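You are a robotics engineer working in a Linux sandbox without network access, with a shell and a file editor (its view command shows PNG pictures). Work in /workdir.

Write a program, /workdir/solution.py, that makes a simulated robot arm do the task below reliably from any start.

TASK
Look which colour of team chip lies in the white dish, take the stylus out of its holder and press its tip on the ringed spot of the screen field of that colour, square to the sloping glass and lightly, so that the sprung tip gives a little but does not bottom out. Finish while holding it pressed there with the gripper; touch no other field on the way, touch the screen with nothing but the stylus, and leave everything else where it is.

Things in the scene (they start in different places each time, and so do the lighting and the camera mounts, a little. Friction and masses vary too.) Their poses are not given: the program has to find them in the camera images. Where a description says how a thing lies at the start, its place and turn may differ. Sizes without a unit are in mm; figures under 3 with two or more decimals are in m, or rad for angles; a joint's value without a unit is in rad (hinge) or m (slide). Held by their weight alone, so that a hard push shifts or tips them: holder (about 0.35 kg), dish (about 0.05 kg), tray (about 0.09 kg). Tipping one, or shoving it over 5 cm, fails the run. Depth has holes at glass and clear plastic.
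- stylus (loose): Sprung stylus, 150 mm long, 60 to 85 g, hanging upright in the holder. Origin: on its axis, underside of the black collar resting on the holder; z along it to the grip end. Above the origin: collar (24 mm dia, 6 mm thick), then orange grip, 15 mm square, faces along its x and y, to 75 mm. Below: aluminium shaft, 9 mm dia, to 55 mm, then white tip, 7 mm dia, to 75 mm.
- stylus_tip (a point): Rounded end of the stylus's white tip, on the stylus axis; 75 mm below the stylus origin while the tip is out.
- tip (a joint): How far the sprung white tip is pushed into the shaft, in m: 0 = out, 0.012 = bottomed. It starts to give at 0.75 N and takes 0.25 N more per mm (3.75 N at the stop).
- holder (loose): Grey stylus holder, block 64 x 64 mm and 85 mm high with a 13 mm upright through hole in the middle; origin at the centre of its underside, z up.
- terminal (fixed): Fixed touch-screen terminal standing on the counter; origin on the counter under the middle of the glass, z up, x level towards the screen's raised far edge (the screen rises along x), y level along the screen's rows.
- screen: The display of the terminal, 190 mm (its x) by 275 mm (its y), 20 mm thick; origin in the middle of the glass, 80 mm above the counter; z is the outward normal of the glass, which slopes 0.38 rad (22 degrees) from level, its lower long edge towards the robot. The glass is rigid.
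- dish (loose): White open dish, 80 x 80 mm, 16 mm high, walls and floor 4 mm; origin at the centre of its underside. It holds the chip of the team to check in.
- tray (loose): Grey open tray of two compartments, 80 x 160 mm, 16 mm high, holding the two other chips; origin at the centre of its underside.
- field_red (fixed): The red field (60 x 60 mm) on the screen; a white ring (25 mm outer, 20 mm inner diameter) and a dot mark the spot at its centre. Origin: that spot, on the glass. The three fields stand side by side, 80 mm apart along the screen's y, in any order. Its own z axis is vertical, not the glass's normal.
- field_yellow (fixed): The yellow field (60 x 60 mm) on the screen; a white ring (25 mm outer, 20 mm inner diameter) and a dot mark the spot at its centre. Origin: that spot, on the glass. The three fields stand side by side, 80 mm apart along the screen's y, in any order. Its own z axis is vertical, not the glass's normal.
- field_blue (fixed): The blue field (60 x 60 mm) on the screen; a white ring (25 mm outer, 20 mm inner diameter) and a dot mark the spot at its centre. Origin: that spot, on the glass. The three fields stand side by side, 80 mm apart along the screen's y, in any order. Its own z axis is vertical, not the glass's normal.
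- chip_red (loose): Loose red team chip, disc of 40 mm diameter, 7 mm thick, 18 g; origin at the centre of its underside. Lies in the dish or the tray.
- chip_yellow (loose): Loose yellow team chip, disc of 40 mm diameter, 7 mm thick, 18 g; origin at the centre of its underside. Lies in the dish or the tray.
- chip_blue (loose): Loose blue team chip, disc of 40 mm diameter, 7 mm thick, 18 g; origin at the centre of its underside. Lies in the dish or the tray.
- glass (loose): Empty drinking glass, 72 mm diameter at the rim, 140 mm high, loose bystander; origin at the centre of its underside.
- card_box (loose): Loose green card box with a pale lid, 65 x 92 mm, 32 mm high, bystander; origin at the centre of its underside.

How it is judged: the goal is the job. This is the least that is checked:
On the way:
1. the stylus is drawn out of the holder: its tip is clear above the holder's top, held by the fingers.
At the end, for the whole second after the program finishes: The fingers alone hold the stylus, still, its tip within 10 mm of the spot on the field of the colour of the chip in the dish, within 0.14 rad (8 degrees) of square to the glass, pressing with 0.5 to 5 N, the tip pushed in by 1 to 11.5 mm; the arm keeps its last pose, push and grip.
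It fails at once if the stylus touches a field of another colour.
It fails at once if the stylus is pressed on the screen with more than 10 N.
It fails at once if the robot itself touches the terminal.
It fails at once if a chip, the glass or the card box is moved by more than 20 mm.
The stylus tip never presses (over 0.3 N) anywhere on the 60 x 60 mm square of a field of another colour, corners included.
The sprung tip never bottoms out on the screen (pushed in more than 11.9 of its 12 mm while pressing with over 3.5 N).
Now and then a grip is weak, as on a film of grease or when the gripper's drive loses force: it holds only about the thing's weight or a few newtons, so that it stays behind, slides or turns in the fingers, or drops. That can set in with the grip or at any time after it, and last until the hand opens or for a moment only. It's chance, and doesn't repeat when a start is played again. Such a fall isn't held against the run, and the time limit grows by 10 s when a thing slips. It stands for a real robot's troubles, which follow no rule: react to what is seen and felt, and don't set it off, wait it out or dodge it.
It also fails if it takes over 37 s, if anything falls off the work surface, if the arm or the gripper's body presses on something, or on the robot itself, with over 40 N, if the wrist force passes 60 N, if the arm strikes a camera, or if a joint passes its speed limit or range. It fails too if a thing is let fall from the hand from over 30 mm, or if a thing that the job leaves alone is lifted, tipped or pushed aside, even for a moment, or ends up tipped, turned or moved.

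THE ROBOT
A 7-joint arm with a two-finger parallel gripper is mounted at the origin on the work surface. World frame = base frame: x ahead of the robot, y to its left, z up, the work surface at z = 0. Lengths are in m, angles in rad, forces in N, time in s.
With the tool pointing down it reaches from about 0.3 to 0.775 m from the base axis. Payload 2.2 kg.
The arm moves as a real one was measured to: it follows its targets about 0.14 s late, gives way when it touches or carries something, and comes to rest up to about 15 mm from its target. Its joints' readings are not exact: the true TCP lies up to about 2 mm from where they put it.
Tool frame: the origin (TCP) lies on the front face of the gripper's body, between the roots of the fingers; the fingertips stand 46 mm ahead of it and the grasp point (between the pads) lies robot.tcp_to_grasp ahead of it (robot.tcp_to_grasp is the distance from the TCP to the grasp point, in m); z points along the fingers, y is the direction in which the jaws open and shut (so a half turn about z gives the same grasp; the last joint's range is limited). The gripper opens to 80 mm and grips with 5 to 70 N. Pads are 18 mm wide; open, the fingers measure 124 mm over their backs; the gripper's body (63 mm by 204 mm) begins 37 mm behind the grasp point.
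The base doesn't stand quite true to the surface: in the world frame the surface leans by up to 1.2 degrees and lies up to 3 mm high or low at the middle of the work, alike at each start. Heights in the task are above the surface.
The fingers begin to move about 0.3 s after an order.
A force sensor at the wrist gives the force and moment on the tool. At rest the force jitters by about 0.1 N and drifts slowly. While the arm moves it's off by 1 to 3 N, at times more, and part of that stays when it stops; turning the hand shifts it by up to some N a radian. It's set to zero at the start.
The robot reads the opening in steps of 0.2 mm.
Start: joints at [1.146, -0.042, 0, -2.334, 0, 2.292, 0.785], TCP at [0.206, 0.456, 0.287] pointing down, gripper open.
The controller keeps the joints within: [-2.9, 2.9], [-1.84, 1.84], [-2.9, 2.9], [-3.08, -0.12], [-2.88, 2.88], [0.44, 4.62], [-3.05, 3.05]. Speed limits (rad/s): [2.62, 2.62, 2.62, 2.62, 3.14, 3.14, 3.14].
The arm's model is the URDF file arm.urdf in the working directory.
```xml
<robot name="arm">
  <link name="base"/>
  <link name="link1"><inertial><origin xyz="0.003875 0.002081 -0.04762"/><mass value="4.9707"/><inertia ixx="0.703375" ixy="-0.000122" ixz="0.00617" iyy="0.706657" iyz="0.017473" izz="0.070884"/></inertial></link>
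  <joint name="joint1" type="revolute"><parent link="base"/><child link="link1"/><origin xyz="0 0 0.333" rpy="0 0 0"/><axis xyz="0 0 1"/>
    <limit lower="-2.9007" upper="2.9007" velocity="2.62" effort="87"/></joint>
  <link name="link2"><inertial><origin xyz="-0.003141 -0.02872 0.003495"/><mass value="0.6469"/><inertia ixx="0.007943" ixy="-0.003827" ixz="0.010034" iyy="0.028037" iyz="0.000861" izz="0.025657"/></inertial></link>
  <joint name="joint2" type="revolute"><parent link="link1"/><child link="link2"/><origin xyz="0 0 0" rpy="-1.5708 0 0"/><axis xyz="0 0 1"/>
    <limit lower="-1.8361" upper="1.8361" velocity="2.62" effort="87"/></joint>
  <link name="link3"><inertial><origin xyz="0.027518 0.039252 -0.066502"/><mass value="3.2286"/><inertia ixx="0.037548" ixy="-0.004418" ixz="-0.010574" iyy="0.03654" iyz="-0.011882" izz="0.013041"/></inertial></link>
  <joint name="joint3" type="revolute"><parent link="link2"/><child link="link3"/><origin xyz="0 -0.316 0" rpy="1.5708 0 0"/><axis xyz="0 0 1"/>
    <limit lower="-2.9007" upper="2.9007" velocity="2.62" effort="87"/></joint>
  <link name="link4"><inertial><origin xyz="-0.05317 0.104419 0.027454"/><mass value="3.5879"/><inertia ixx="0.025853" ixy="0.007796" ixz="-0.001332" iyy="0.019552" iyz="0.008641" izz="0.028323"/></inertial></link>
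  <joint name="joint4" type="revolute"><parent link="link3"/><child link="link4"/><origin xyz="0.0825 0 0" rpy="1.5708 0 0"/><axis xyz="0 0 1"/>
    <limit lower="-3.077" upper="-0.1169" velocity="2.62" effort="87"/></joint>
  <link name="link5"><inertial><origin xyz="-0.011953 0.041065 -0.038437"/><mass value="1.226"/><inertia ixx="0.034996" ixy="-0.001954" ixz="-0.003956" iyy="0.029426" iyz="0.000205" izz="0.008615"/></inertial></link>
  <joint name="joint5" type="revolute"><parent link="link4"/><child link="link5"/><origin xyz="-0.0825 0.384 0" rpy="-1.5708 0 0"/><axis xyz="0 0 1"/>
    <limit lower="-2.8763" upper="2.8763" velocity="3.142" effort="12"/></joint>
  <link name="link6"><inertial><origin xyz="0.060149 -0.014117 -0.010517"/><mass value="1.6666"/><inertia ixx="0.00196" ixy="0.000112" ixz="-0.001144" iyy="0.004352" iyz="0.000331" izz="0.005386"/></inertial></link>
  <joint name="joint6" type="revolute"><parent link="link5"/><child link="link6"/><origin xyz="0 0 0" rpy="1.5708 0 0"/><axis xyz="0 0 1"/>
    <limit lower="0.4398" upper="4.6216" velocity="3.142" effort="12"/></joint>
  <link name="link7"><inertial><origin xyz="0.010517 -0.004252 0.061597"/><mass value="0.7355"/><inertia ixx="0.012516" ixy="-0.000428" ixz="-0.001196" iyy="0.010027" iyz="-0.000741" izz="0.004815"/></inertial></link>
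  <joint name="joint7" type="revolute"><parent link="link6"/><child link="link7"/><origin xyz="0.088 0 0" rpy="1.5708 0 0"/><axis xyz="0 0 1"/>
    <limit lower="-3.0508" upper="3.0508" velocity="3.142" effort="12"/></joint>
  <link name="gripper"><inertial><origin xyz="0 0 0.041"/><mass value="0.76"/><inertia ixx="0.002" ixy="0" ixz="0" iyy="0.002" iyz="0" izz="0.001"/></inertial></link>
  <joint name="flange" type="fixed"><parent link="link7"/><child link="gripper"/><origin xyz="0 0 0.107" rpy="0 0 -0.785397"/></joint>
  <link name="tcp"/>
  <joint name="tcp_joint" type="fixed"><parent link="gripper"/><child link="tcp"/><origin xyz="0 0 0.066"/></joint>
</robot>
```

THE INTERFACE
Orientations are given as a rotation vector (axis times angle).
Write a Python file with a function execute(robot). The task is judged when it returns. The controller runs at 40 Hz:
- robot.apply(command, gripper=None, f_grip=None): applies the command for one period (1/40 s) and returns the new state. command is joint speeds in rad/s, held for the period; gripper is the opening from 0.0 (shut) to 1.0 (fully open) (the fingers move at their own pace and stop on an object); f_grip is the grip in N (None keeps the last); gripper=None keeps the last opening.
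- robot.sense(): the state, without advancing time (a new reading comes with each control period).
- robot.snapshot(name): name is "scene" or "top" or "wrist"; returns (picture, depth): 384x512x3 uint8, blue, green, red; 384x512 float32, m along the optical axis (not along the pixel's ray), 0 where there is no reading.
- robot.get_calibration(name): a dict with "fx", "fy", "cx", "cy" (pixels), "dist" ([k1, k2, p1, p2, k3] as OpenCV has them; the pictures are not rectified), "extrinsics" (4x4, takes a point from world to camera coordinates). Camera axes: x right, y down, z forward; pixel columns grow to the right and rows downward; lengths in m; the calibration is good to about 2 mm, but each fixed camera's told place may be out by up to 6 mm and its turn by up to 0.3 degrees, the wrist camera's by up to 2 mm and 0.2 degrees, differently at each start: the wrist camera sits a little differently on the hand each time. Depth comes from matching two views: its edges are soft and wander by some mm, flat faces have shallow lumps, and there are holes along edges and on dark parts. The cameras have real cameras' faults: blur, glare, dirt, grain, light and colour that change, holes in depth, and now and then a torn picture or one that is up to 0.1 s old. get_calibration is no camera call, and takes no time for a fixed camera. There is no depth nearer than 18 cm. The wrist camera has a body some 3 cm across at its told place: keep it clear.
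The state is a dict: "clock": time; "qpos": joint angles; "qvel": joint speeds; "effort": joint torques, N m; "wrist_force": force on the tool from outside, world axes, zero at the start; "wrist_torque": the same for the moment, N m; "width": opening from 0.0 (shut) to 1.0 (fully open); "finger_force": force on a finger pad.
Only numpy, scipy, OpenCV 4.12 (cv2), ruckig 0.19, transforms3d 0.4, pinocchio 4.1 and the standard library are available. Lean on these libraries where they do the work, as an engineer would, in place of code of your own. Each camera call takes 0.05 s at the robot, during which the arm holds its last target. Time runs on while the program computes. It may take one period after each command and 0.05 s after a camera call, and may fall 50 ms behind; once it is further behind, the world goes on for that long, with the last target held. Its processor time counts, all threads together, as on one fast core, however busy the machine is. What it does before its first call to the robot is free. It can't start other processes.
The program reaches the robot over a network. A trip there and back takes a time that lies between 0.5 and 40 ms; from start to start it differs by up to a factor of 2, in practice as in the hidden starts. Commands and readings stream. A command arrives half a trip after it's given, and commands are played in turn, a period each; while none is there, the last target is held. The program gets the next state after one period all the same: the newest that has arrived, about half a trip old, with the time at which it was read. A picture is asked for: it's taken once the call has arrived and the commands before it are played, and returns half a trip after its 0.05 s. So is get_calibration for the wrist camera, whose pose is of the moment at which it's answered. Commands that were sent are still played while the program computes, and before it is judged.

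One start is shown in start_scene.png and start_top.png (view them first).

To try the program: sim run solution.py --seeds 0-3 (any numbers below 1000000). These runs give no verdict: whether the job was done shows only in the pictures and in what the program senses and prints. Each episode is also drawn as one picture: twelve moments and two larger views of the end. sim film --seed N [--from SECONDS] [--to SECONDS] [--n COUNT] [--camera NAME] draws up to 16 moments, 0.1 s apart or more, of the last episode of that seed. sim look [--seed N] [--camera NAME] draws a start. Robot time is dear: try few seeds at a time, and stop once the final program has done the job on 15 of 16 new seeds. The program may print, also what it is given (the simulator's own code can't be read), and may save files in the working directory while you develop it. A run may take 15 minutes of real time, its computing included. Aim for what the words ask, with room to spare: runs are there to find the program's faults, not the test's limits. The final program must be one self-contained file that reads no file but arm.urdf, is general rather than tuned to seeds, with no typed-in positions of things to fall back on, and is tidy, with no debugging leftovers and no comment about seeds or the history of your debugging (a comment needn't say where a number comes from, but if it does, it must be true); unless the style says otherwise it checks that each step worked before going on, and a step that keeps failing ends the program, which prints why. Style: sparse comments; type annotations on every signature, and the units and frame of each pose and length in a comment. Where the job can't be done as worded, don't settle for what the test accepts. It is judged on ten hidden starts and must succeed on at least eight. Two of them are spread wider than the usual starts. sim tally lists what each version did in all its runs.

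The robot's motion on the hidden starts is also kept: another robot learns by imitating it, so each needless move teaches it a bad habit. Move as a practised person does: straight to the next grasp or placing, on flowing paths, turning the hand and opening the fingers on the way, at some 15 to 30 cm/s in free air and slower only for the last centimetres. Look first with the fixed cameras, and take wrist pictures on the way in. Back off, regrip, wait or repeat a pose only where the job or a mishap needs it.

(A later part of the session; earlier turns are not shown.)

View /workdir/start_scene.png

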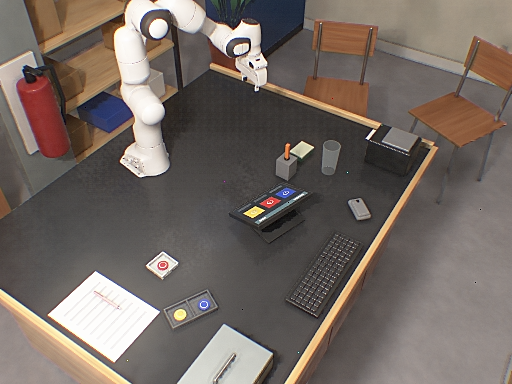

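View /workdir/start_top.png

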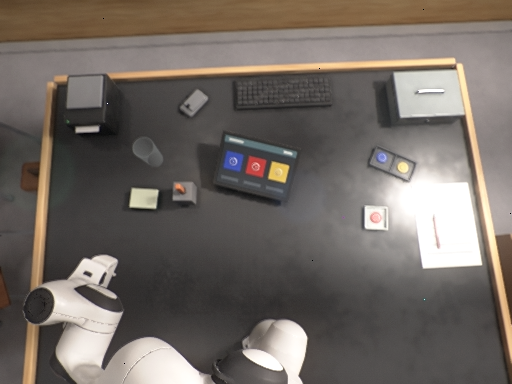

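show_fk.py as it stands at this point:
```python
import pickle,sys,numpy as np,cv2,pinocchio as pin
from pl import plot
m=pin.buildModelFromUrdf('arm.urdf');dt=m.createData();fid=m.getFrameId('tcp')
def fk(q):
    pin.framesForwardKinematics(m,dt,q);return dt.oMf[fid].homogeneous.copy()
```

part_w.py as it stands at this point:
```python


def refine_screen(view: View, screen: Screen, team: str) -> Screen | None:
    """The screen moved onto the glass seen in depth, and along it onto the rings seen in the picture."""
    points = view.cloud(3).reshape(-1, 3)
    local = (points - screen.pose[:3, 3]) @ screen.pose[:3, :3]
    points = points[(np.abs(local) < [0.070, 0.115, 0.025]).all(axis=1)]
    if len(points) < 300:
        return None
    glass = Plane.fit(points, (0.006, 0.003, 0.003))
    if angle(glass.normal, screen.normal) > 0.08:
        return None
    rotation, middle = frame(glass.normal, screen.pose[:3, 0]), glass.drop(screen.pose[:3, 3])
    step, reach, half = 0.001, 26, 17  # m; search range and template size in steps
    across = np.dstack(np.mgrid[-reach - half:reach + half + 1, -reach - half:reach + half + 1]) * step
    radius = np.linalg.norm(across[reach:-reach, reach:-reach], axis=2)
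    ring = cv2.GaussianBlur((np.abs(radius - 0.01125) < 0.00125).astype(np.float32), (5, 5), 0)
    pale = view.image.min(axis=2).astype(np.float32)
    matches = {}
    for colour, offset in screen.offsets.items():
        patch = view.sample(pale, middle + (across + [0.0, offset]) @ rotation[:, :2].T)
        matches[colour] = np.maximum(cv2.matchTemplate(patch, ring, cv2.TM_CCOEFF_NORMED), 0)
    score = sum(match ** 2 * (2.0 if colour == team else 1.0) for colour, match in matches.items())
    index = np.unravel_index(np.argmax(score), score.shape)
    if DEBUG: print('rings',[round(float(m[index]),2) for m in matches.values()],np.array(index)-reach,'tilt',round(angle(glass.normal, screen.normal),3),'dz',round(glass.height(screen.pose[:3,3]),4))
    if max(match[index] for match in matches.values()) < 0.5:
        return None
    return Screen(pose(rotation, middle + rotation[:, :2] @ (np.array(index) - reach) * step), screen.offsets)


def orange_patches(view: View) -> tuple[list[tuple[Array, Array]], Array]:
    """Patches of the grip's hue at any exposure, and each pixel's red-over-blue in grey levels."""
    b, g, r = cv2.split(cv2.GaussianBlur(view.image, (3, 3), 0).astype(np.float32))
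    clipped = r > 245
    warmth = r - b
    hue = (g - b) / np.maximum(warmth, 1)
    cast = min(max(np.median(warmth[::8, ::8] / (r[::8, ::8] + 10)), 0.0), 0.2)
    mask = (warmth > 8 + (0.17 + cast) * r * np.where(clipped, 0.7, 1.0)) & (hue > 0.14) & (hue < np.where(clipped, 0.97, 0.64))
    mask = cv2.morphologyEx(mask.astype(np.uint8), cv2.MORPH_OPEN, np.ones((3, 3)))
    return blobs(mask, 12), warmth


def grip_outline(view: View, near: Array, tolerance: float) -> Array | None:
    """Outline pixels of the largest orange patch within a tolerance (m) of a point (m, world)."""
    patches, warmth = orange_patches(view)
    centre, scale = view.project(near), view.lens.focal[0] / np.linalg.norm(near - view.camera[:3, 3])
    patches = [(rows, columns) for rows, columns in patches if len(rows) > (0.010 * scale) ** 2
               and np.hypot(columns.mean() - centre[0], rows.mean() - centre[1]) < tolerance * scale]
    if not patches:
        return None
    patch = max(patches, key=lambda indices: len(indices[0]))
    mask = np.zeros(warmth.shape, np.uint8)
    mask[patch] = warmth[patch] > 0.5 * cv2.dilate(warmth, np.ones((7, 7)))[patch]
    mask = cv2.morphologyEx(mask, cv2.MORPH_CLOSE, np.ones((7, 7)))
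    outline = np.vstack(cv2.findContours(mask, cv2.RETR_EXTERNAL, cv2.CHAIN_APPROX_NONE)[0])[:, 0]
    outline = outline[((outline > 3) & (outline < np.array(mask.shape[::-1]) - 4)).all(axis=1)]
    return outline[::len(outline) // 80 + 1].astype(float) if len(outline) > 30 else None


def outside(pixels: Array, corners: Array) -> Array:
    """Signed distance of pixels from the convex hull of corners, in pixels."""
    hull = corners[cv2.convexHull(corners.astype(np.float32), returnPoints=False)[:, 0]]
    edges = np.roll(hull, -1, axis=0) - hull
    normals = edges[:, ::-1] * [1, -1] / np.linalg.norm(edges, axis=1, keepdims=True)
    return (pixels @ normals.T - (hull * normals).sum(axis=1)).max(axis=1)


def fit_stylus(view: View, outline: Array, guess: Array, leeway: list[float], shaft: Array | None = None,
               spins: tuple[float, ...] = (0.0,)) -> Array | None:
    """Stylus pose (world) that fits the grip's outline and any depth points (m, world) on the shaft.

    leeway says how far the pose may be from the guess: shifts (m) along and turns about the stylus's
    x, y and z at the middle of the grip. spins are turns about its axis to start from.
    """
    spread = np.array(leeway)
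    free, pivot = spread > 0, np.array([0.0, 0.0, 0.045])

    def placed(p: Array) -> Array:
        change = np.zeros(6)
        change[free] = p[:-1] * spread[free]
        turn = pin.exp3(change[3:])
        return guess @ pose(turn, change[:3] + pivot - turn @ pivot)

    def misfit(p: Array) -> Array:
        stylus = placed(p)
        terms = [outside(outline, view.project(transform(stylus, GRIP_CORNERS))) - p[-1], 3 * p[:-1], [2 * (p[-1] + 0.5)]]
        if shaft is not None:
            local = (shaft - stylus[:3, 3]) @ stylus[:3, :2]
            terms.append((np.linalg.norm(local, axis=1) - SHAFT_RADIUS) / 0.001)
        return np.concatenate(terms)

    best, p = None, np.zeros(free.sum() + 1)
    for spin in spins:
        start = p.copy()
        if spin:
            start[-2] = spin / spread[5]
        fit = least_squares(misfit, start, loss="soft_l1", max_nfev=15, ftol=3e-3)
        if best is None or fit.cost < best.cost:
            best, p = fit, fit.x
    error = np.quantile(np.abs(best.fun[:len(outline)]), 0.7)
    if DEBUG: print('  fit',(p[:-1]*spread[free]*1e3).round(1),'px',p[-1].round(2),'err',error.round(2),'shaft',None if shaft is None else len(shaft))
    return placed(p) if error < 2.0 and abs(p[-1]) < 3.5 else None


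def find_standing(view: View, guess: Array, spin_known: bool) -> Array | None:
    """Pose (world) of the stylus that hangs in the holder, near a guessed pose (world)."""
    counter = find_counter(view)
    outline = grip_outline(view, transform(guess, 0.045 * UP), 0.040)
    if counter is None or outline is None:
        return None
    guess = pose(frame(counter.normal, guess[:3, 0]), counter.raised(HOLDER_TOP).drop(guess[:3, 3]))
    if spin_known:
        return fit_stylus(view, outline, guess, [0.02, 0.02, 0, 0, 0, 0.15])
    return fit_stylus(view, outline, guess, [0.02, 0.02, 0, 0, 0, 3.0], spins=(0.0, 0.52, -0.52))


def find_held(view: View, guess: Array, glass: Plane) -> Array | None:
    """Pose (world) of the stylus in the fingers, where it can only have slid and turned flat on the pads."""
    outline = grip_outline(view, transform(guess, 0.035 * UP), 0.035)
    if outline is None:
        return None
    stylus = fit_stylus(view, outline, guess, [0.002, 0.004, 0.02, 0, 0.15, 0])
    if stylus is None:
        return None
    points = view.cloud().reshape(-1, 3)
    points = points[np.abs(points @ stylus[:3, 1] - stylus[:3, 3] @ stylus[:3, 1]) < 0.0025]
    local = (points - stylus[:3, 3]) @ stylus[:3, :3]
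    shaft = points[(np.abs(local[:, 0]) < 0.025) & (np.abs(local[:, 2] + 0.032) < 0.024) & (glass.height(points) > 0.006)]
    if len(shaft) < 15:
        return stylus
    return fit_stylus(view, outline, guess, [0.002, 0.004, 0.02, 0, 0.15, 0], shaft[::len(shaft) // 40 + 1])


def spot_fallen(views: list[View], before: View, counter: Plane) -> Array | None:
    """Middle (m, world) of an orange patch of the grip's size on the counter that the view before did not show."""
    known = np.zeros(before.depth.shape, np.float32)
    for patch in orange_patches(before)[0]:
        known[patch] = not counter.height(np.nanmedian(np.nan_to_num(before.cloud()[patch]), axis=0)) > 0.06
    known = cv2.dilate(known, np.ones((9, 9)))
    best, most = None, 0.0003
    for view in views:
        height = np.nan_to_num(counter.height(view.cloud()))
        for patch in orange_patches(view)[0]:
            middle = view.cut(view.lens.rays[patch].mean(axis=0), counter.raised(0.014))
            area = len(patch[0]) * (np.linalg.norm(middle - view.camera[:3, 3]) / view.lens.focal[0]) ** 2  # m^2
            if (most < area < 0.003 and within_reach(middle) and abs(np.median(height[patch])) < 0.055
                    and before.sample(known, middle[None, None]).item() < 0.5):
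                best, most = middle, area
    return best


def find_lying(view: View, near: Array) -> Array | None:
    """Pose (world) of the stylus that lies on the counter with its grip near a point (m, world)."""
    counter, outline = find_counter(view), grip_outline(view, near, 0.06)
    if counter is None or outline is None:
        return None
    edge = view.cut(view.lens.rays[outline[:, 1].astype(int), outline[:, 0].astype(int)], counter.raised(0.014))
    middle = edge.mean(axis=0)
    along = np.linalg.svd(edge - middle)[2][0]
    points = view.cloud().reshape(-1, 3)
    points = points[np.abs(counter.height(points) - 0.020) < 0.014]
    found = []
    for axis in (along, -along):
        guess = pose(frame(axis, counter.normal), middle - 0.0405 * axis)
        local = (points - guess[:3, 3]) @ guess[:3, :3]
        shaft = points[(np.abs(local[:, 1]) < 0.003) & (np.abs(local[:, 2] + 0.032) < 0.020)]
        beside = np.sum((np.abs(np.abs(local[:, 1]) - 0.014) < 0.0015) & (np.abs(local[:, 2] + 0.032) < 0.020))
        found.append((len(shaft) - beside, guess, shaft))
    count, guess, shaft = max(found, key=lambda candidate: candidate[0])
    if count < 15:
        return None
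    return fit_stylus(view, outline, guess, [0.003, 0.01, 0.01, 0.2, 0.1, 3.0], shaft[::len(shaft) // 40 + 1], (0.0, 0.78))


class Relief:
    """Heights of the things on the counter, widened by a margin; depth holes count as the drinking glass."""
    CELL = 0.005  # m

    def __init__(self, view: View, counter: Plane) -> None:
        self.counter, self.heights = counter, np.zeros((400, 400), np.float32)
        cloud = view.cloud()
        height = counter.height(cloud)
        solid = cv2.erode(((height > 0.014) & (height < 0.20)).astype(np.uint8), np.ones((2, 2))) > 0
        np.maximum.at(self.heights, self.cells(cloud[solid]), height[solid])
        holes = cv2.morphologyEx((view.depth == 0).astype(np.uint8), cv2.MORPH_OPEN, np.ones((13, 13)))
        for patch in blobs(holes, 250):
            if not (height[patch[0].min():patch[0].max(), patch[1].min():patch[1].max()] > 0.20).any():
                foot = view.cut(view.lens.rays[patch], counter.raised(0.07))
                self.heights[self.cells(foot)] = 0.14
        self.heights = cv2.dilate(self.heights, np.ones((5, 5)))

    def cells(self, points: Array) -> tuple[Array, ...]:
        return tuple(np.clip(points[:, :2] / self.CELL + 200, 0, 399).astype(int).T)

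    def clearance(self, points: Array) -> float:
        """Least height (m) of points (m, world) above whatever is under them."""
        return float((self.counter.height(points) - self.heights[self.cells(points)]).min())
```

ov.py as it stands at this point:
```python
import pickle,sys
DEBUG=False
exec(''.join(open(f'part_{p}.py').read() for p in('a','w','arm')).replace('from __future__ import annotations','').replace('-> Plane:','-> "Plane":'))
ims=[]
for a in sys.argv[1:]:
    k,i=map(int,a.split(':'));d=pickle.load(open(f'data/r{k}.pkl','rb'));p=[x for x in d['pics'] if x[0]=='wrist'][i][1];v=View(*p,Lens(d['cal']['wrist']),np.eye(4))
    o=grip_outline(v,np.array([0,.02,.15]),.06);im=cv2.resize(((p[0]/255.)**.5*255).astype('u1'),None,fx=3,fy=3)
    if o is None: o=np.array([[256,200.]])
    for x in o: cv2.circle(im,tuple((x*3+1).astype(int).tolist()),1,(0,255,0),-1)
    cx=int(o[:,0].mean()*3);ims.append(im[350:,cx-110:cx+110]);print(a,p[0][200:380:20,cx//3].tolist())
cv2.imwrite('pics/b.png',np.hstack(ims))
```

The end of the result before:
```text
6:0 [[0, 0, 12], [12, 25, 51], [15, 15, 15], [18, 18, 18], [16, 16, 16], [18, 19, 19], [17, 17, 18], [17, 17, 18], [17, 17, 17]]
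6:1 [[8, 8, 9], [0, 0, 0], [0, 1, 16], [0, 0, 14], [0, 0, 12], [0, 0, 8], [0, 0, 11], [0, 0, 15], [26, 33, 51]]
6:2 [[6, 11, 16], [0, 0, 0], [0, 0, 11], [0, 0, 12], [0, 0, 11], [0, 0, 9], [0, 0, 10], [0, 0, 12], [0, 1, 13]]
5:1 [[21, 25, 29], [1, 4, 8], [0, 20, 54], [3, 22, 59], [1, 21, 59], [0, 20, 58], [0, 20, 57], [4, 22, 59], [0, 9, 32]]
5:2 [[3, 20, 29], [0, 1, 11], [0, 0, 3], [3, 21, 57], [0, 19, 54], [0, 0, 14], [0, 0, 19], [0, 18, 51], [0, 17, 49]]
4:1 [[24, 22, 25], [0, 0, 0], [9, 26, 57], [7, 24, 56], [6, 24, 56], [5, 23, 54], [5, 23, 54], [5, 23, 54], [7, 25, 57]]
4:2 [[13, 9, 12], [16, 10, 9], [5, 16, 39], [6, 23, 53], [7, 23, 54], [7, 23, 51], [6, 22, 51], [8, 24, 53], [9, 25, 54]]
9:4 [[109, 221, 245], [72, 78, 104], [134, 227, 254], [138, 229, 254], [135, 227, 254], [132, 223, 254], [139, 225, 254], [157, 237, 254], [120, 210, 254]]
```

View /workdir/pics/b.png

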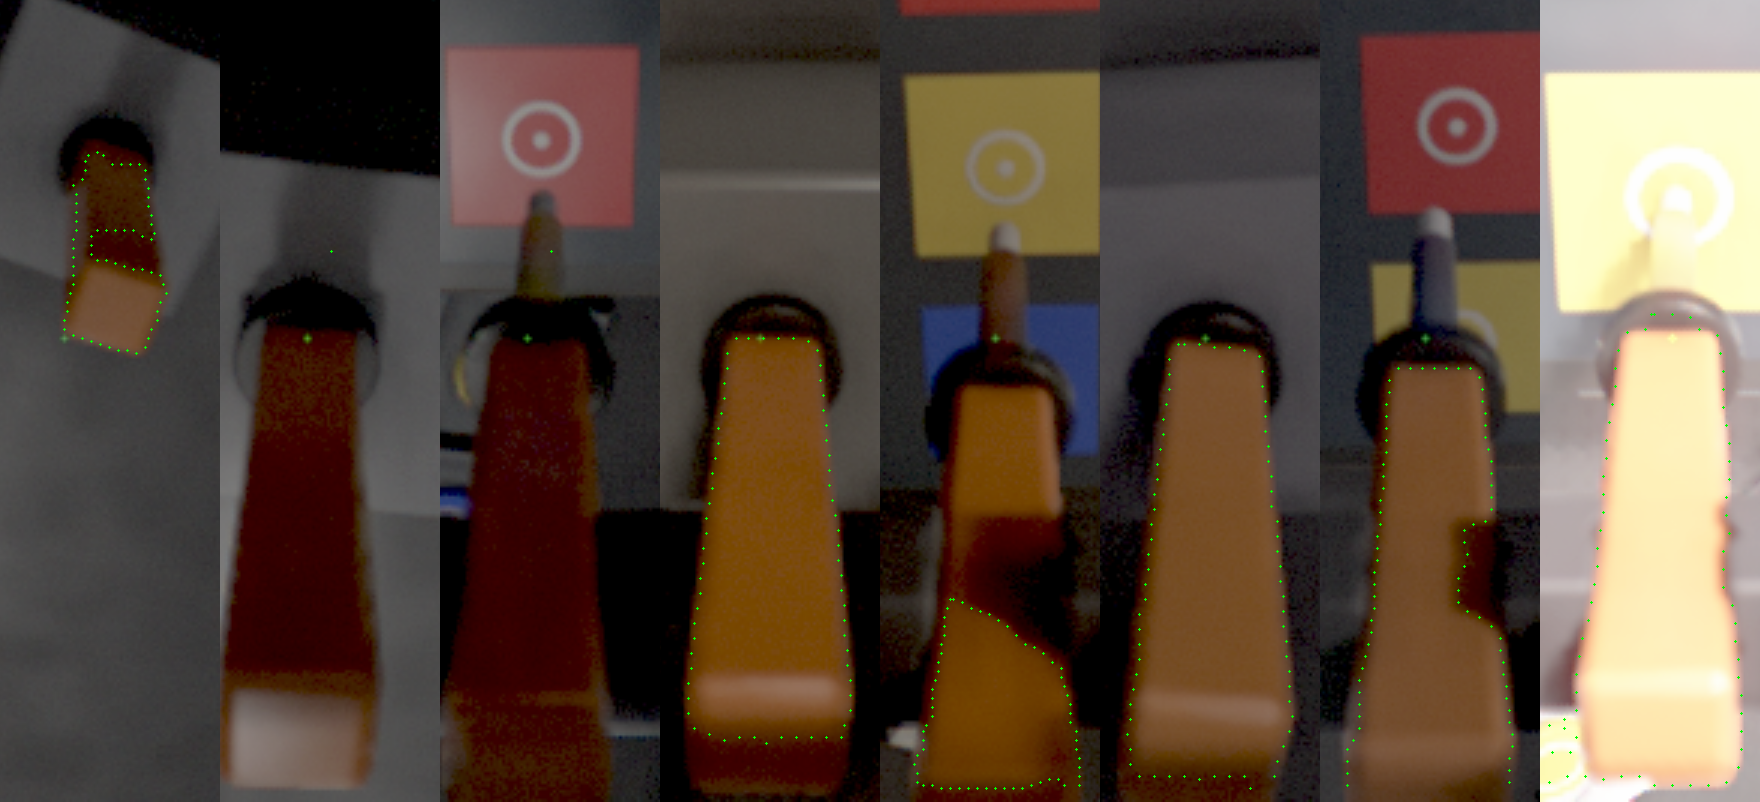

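```bash
cd /workdir; python3 - <<'E'
w=open('part_w.py').read()
i,j=w.index('def orange_patches'),w.index('def outside')
w=w[:i]+'''def orange_mask(view: View) -> Array:
    """Pixels of the grip's colour, which shadow turns dark red and overexposure turns yellow."""
    b, g, r = cv2.split(cv2.GaussianBlur(view.image, (3, 3), 0).astype(np.float32))
    warmth = r - b
    plain = (warmth > 4 + 0.3 * r) & (r - g > np.maximum(0.36 * warmth, 5.5))
    clipped = (r > 245) & (warmth > 50) & (r - g > 4)
    mask = ((plain | clipped) & (g - b > 0.2 * warmth - 6)).astype(np.uint8)
    mask &= cv2.erode(mask, np.ones((7, 7))) | (warmth > 0.5 * cv2.dilate(warmth, np.ones((5, 5))))
    return cv2.morphologyEx(cv2.morphologyEx(mask, cv2.MORPH_OPEN, np.ones((2, 2)), anchor=(0, 0)), cv2.MORPH_CLOSE, np.ones((3, 3)))


def outline_of(mask: Array) -> Array:
    """Outline pixels (column, row) of a mask, without those on the picture's border."""
    contours = cv2.findContours(mask, cv2.RETR_LIST, cv2.CHAIN_APPROX_NONE)[0]
    pixels = np.vstack([np.zeros((0, 1, 2), int), *contours])[:, 0]
    return pixels[((pixels > 3) & (pixels < np.array(mask.shape[::-1]) - 4)).all(axis=1)]


def grip_outline(view: View, near: Array, tolerance: float) -> Array | None:
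    """Outline pixels of the largest orange patch within a tolerance (m) of a point (m, world)."""
    centre, scale = view.project(near), view.lens.focal[0] / np.linalg.norm(near - view.camera[:3, 3])
    orange = cv2.morphologyEx(orange_mask(view), cv2.MORPH_CLOSE, np.ones((7, 7)))
    patches = [(rows, columns) for rows, columns in blobs(orange, (0.010 * scale) ** 2)
               if np.hypot(columns.mean() - centre[0], rows.mean() - centre[1]) < tolerance * scale]
    if not patches:
        return None
    mask = np.zeros_like(orange)
    mask[max(patches, key=lambda patch: len(patch[0]))] = 1
    outline = outline_of(mask)
    return outline if len(outline) > 30 else None


def collar_end_outline(view: View, guess: Array) -> Array | None:
    """Outline pixels of the grip's collar end, for a stylus near a pose (world) with its x face to the camera."""
    orange = orange_mask(view)
    z, y = np.mgrid[-45:56, -26:27] * 0.001
    face = np.dstack([np.full_like(z, GRIP_HALF), y, z])
    rows, columns = np.mgrid[-7:11, -12:13]
    middle, flanks = np.abs(columns) <= 5, np.abs(columns) >= 10
    parts = (((rows > 0) & middle, 1.0), ((rows > 0) & flanks, -0.7), ((rows < 0) & middle, -1.0))
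    kernel = sum(sign * part / part.sum() for part, sign in parts)
    score = cv2.filter2D(view.sample(orange.astype(np.float32), transform(guess, face)), -1, kernel, anchor=(12, 7))
    ends = blobs(score > max(0.8 * score.max(), 0.5), 1)
    if not ends:
        return None
    end = face[min(ends, key=lambda patch: patch[0].min())].mean(axis=0)
    pixels = outline_of(orange)
    on_face = view.cut(view.lens.rays[pixels[:, 1], pixels[:, 0]], Plane(transform(guess, end), guess[:3, 0]))
    local = (on_face - transform(guess, end)) @ guess[:3, :3]
    pixels = pixels[(np.abs(local[:, 1]) < 0.0115) & (local[:, 2] > -0.005) & (local[:, 2] < 0.016)]
    return pixels if len(pixels) > 30 else None


'''+w[j:]
w=w.replace("np.ones((2, 2)), anchor=(0, 0))","np.ones((3, 3)))")
w=w.replace("""    spread = np.array(leeway)
""","""    spread, outline = np.array(leeway), outline[::len(outline) // 80 + 1]
    shaft = np.zeros((0, 3)) if shaft is None else shaft[::len(shaft) // 40 + 1]
""")
i,j=w.index("        terms = [outside("),w.index("    best, p = None, np.zeros(free")
w=w[:i]+'''        edge = outside(outline, view.project(transform(stylus, GRIP_CORNERS))) - p[-1]
        surface = np.linalg.norm((shaft - stylus[:3, 3]) @ stylus[:3, :2], axis=1) - SHAFT_RADIUS
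        return np.r_[np.arcsinh(edge), np.arcsinh(surface / 0.001), 3 * p[:-1], 2 * (p[-1] + 0.5)]

'''+w[j:]
w=w.replace('loss="soft_l1", max_nfev=15, ftol=3e-3','max_nfev=20, ftol=2e-3')
w=w.replace("np.quantile(np.abs(best.fun[:len(outline)]), 0.7)","np.sinh(np.quantile(np.abs(best.fun[:len(outline)]), 0.6))").replace("None if shaft is None else len(shaft)","len(shaft)")
w=w.replace("shaft[::len(shaft) // 40 + 1])\n","shaft)\n").replace("shaft[::len(shaft) // 40 + 1], (0.0","shaft, (0.0")
i,j=w.index('def find_standing'),w.index('def spot_fallen')
w=w[:i]+'''def find_standing(view: View, guess: Array, close: bool) -> Array | None:
    """Pose (world) of the stylus that hangs in the holder. From close by, the guessed pose (world) must face the camera."""
    counter = find_counter(view)
    if counter is None:
        return None
    guess = pose(frame(counter.normal, guess[:3, 0]), counter.raised(HOLDER_TOP).drop(guess[:3, 3]))
    outline = collar_end_outline(view, guess) if close else grip_outline(view, transform(guess, 0.045 * UP), 0.040)
    if outline is None:
        return None
    if close:
        return fit_stylus(view, outline, guess, [0.02, 0.02, 0, 0, 0, 0.15])
    seen = view.cut(view.lens.rays[outline[:, 1], outline[:, 0]].mean(axis=0), counter.raised(HOLDER_TOP + 0.048))
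    guess[:3, 3] = counter.raised(HOLDER_TOP).drop(seen)
    return fit_stylus(view, outline, guess, [0.02, 0.02, 0, 0, 0, 3.0], spins=(0.0, 0.52, -0.52))


def find_held(view: View, guess: Array, glass: Plane) -> Array | None:
    """Pose (world) of the stylus in the fingers, where it can only have slid and turned flat on the pads."""
    outline = collar_end_outline(view, guess)
    if outline is None:
        return None
    points = view.cloud()[(view.depth > 0) & (view.depth < 0.27)]
    points = points[glass.height(points) > 0.006]
    stylus, shaft = guess, None
    for _ in range(2):
        stylus = fit_stylus(view, outline, guess, [0.001, 0.004, 0.02, 0, 0.15, 0.1], shaft)
        if stylus is None or shaft is not None:
            break
        local = (points - stylus[:3, 3]) @ stylus[:3, :3]
        shaft = points[(np.abs(local + [0, 0, 0.032]) < [0.025, 0.0025, 0.024]).all(axis=1)]
        if len(shaft) < 15:
            break
    return stylus


'''+w[j:]
w=w.replace("orange_patches(before)[0]","blobs(orange_mask(before), 8)").replace("orange_patches(view)[0]","blobs(orange_mask(view), 12)").replace("outline[:, 1].astype(int), outline[:, 0].astype(int)","outline[:, 1], outline[:, 0]")
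open('part_w.py','w').write(w)
E
sed -i 's/o=grip_outline(v,np.array(\[0,.02,.15\]),.06)/o=grip_outline(v,np.array([0,0,.2]),.06) if i==0 else collar_end_outline(v,np.linalg.inv(HE)@pose(np.diag([1.,-1,-1]),[0,0,.09]))/; s/^ims=\[\]/ims=[];HE=pose(np.array([[0,-.9285,-.3713],[1,0,0],[0,-.3713,.9285]]),[.0809,.0015,-.0465])/; s/;print(a,.*//; s/im\[350:/im[350:850/' ov.py
sed -i "s/^cv2.imwrite.*/n=8\nwhile len(ims)%n: ims.append(0*ims[0])\ncv2.imwrite('pics\/b.png',np.vstack([np.hstack(ims[i:i+n]) for i in range(0,len(ims),n)]))/" ov.py
python3 ov.py 0:0 1:0 4:0 5:0 6:0 7:0 8:0 9:0 6:1 6:2 5:1 5:2 4:1 4:2 9:4 9:1 9:2 6:7 5:7 4:4 7:1 7:4 8:1 8:4
cat > t3.py <<'E'
import pickle,time,sys
DEBUG=False
exec(''.join(open(f'part_{p}.py').read() for p in('a','w','arm')).replace('from __future__ import annotations','').replace('-> Plane:','-> "Plane":'))
from show_fk import fk
for k in sys.argv[1:]:
    DEBUG=False
    d=pickle.load(open(f'data/r{k}.pkl','rb'));cal=d['cal'];print('---',k)
    top=View(*d['pics'][0][1],Lens(cal['top']),np.linalg.inv(cal['top']['extrinsics']));c=find_counter(top);sc=find_screen(top,c);h=find_holder(top,c,sc)
    he=np.linalg.inv(fk(d['pics'][0][2]['qpos']))@np.linalg.inv(cal['wrist']['extrinsics']);l=Lens(cal['wrist']);S=pose(np.eye(3),h)
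    G=[x for x in d['log'] if x['finger_force']>5][2];TG=fk(G['qpos']);print('width',G['width']*80);first=True
    for i,(n,p,s) in enumerate(d['pics'][2:]):
        b=[x for x in d['log'] if x['clock']<s['clock']][-1];T=fk(s['qpos']+.05/(s['clock']-b['clock'])*(b['qpos']-s['qpos']));v=View(*p,l,T@he);t=time.process_time()
        if s['clock']<G['clock']:
            DEBUG=True;X=find_standing(v,S if i==0 else pose(frame(UP,T[:3,0]),S[:3,3]),i>0)
            if X is None: print('NONE');continue
            S=X;print(i,S[:3,3].round(4),np.arctan2(S[1,0],S[0,0])%(np.pi/2))
            H=np.linalg.inv(TG)@S;H=pose(frame(H[:3,2]*[1,0,1],np.array([1.,0,-1])),H[:3,3]*[1,0,1])
        else:
            DEBUG=False;sc=refine_screen(v,sc,'red')
            X=find_held(v,T@H,Plane(sc.pose[:3,3],sc.normal))
            if X is None: print('NONE');continue
            print(i,(transform(np.linalg.inv(T)@X,TIP)*1e3).round(1),(transform(H,TIP)*1e3).round(1),(np.linalg.inv(T)@X)[0,2].round(3),Plane(sc.pose[:3,3],sc.normal).height(transform(X,TIP)).round(4),round(time.process_time()-t,3))
E
OMP_NUM_THREADS=1 python3 t3.py 4 5 6 7 8 9
```

View /workdir/pics/b.png

```text
--- 4
width 14.75776397515528
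  fit [-0.000e+00  4.000e-01 -5.897e+02] px -1.52 err 0.51 shaft 0
0 [0.3779 0.243  0.084 ] 0.981119163606095
  fit [ -0.7   0.6 -88.8] px -0.69 err 0.38 shaft 0
1 [0.377  0.2427 0.0843] 0.9481109488957493
2 [-3.800e+00  1.000e-01  1.647e+02] [ -4.    0.  164.8] -0.003 0.0876 0.031
3 [-3.800e+00  1.000e-01  1.647e+02] [ -4.    0.  164.8] -0.002 0.0057 0.03
4 [-3.900e+00  1.000e-01  1.649e+02] [ -4.    0.  164.8] -0.001 -0.0126 0.029
--- 5
width 14.593788819875776
  fit [1.000e-01 2.000e-01 5.224e+02] px -1.18 err 0.34 shaft 0
0 [0.5216 0.2721 0.0868] 0.522415494047671
  fit [-0.8  0.2 -4.9] px -0.55 err 0.25 shaft 0
1 [0.5209 0.2719 0.0869] 0.5404777306209765
2 [-6.800e+00  1.000e-01  1.645e+02] [ -7.8   0.  164.5] -0.009 0.0754 0.03
3 [-7.000e+00  1.000e-01  1.644e+02] [ -7.8   0.  164.5] -0.006 0.0755 0.028
4 [-7.000e+00  1.000e-01  1.645e+02] [ -7.8   0.  164.5] -0.006 0.0753 0.029
5 [-7.300e+00  1.000e-01  1.647e+02] [ -7.8   0.  164.5] -0.005 0.0752 0.031
6 [-6.600e+00  1.000e-01  1.644e+02] [ -7.8   0.  164.5] -0.01 0.0148 0.03
7 [-7.100e+00  1.000e-01  1.646e+02] [ -7.8   0.  164.5] -0.006 0.0145 0.031
8 [-7.100e+00  1.000e-01  1.645e+02] [ -7.8   0.  164.5] -0.006 -0.0044 0.034
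9 [-7.300e+00  1.000e-01  1.647e+02] [ -7.8   0.  164.5] -0.004 -0.0046 0.03
--- 6
width 14.75776397515528
  fit [-1.000e-01  8.000e-01 -4.682e+02] px -1.47 err 0.57 shaft 0
0 [0.4004 0.3893 0.0852] 1.1025918514589965
  fit [ -0.7   0.4 -56.1] px -0.77 err 0.44 shaft 0
1 [0.3997 0.3889 0.0856] 1.0478032739336403
2 [  1.8   0.3 163.9] [ -0.4   0.  165.6] -0.017 0.0828 0.035
3 [  1.9   0.2 164.3] [ -0.4   0.  165.6] -0.018 0.0819 0.028
4 [1.700e+00 1.000e-01 1.642e+02] [ -0.4   0.  165.6] -0.017 0.0819 0.027
5 [  1.8   0.2 164.2] [ -0.4   0.  165.6] -0.018 0.0821 0.027
6 [  1.8   0.2 163.5] [ -0.4   0.  165.6] -0.018 0.0167 0.033
7 [1.900e+00 1.000e-01 1.637e+02] [ -0.4   0.  165.6] -0.019 0.0162 0.038
8 [1.60e+00 1.00e-01 1.64e+02] [ -0.4   0.  165.6] -0.017 -0.0028 0.032
9 [  1.7   0.2 164.1] [ -0.4   0.  165.6] -0.017 -0.003 0.029
--- 7
width 14.75776397515528
  fit [  0.5   1.2 179.9] px -1.04 err 0.8 shaft 0
0 [0.5663 0.2679 0.0886] 0.17990506748347407
  fit [-0.7 -0.6 84.9] px -0.8 err 0.43 shaft 0
1 [0.567  0.2674 0.0889] 0.3006538390872975
2 [  0.4   0.5 164.4] [ -1.    0.  165.5] -0.009 0.0702 0.026
3 [  0.2   0.3 164.4] [ -1.    0.  165.5] -0.007 0.013 0.03
4 [  0.6   0.4 164.3] [ -1.    0.  165.5] -0.011 -0.003 0.032
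5 [  0.5   0.2 164.4] [ -1.    0.  165.5] -0.01 -0.0101 0.036
6 [1.000e-01 4.000e-01 1.644e+02] [ -1.    0.  165.5] -0.006 -0.0027 0.029
7 [  0.5   0.3 164.4] [ -1.    0.  165.5] -0.01 -0.009 0.028
8 [1.000e-01 4.000e-01 1.645e+02] [ -1.    0.  165.5] -0.007 -0.0034 0.03
--- 8
width 14.75776397515528
  fit [   2.2    7.  -257.3] px 0.91 err 4.19 shaft 0
NONE
  fit [  0.9  -6.4 -18.8] px -0.1 err 0.36 shaft 0
1 [0.4331 0.1689 0.087 ] 1.4107744405652087
2 [  0.6  -0.9 165.4] [1.000e-01 0.000e+00 1.662e+02] -0.004 0.0617 0.026
3 [  0.8  -1.1 166.3] [1.000e-01 0.000e+00 1.662e+02] -0.006 0.0124 0.034
4 [  0.6  -0.9 166.1] [1.000e-01 0.000e+00 1.662e+02] -0.004 -0.0044 0.041
--- 9
width 14.75776397515528
  fit [ 0.3  1.  11.1] px 0.04 err 0.81 shaft 0
0 [0.4515 0.3012 0.086 ] 0.01113480717418468
  fit [ -1.4   0.1 -28.9] px 0.21 err 0.37 shaft 0
1 [0.4513 0.2998 0.0859] 1.5379808807621222
2 [  1.5  -1.6 168.5] [  0.    0.  165.5] -0.012 0.0713 0.035
3 [  1.7  -1.7 168.1] [  0.    0.  165.5] -0.015 0.0147 0.032
4 [  1.7  -1.7 168. ] [  0.    0.  165.5] -0.015 -0.0027 0.033
5 [  1.7  -1.7 168. ] [  0.    0.  165.5] -0.015 -0.0027 0.032
```

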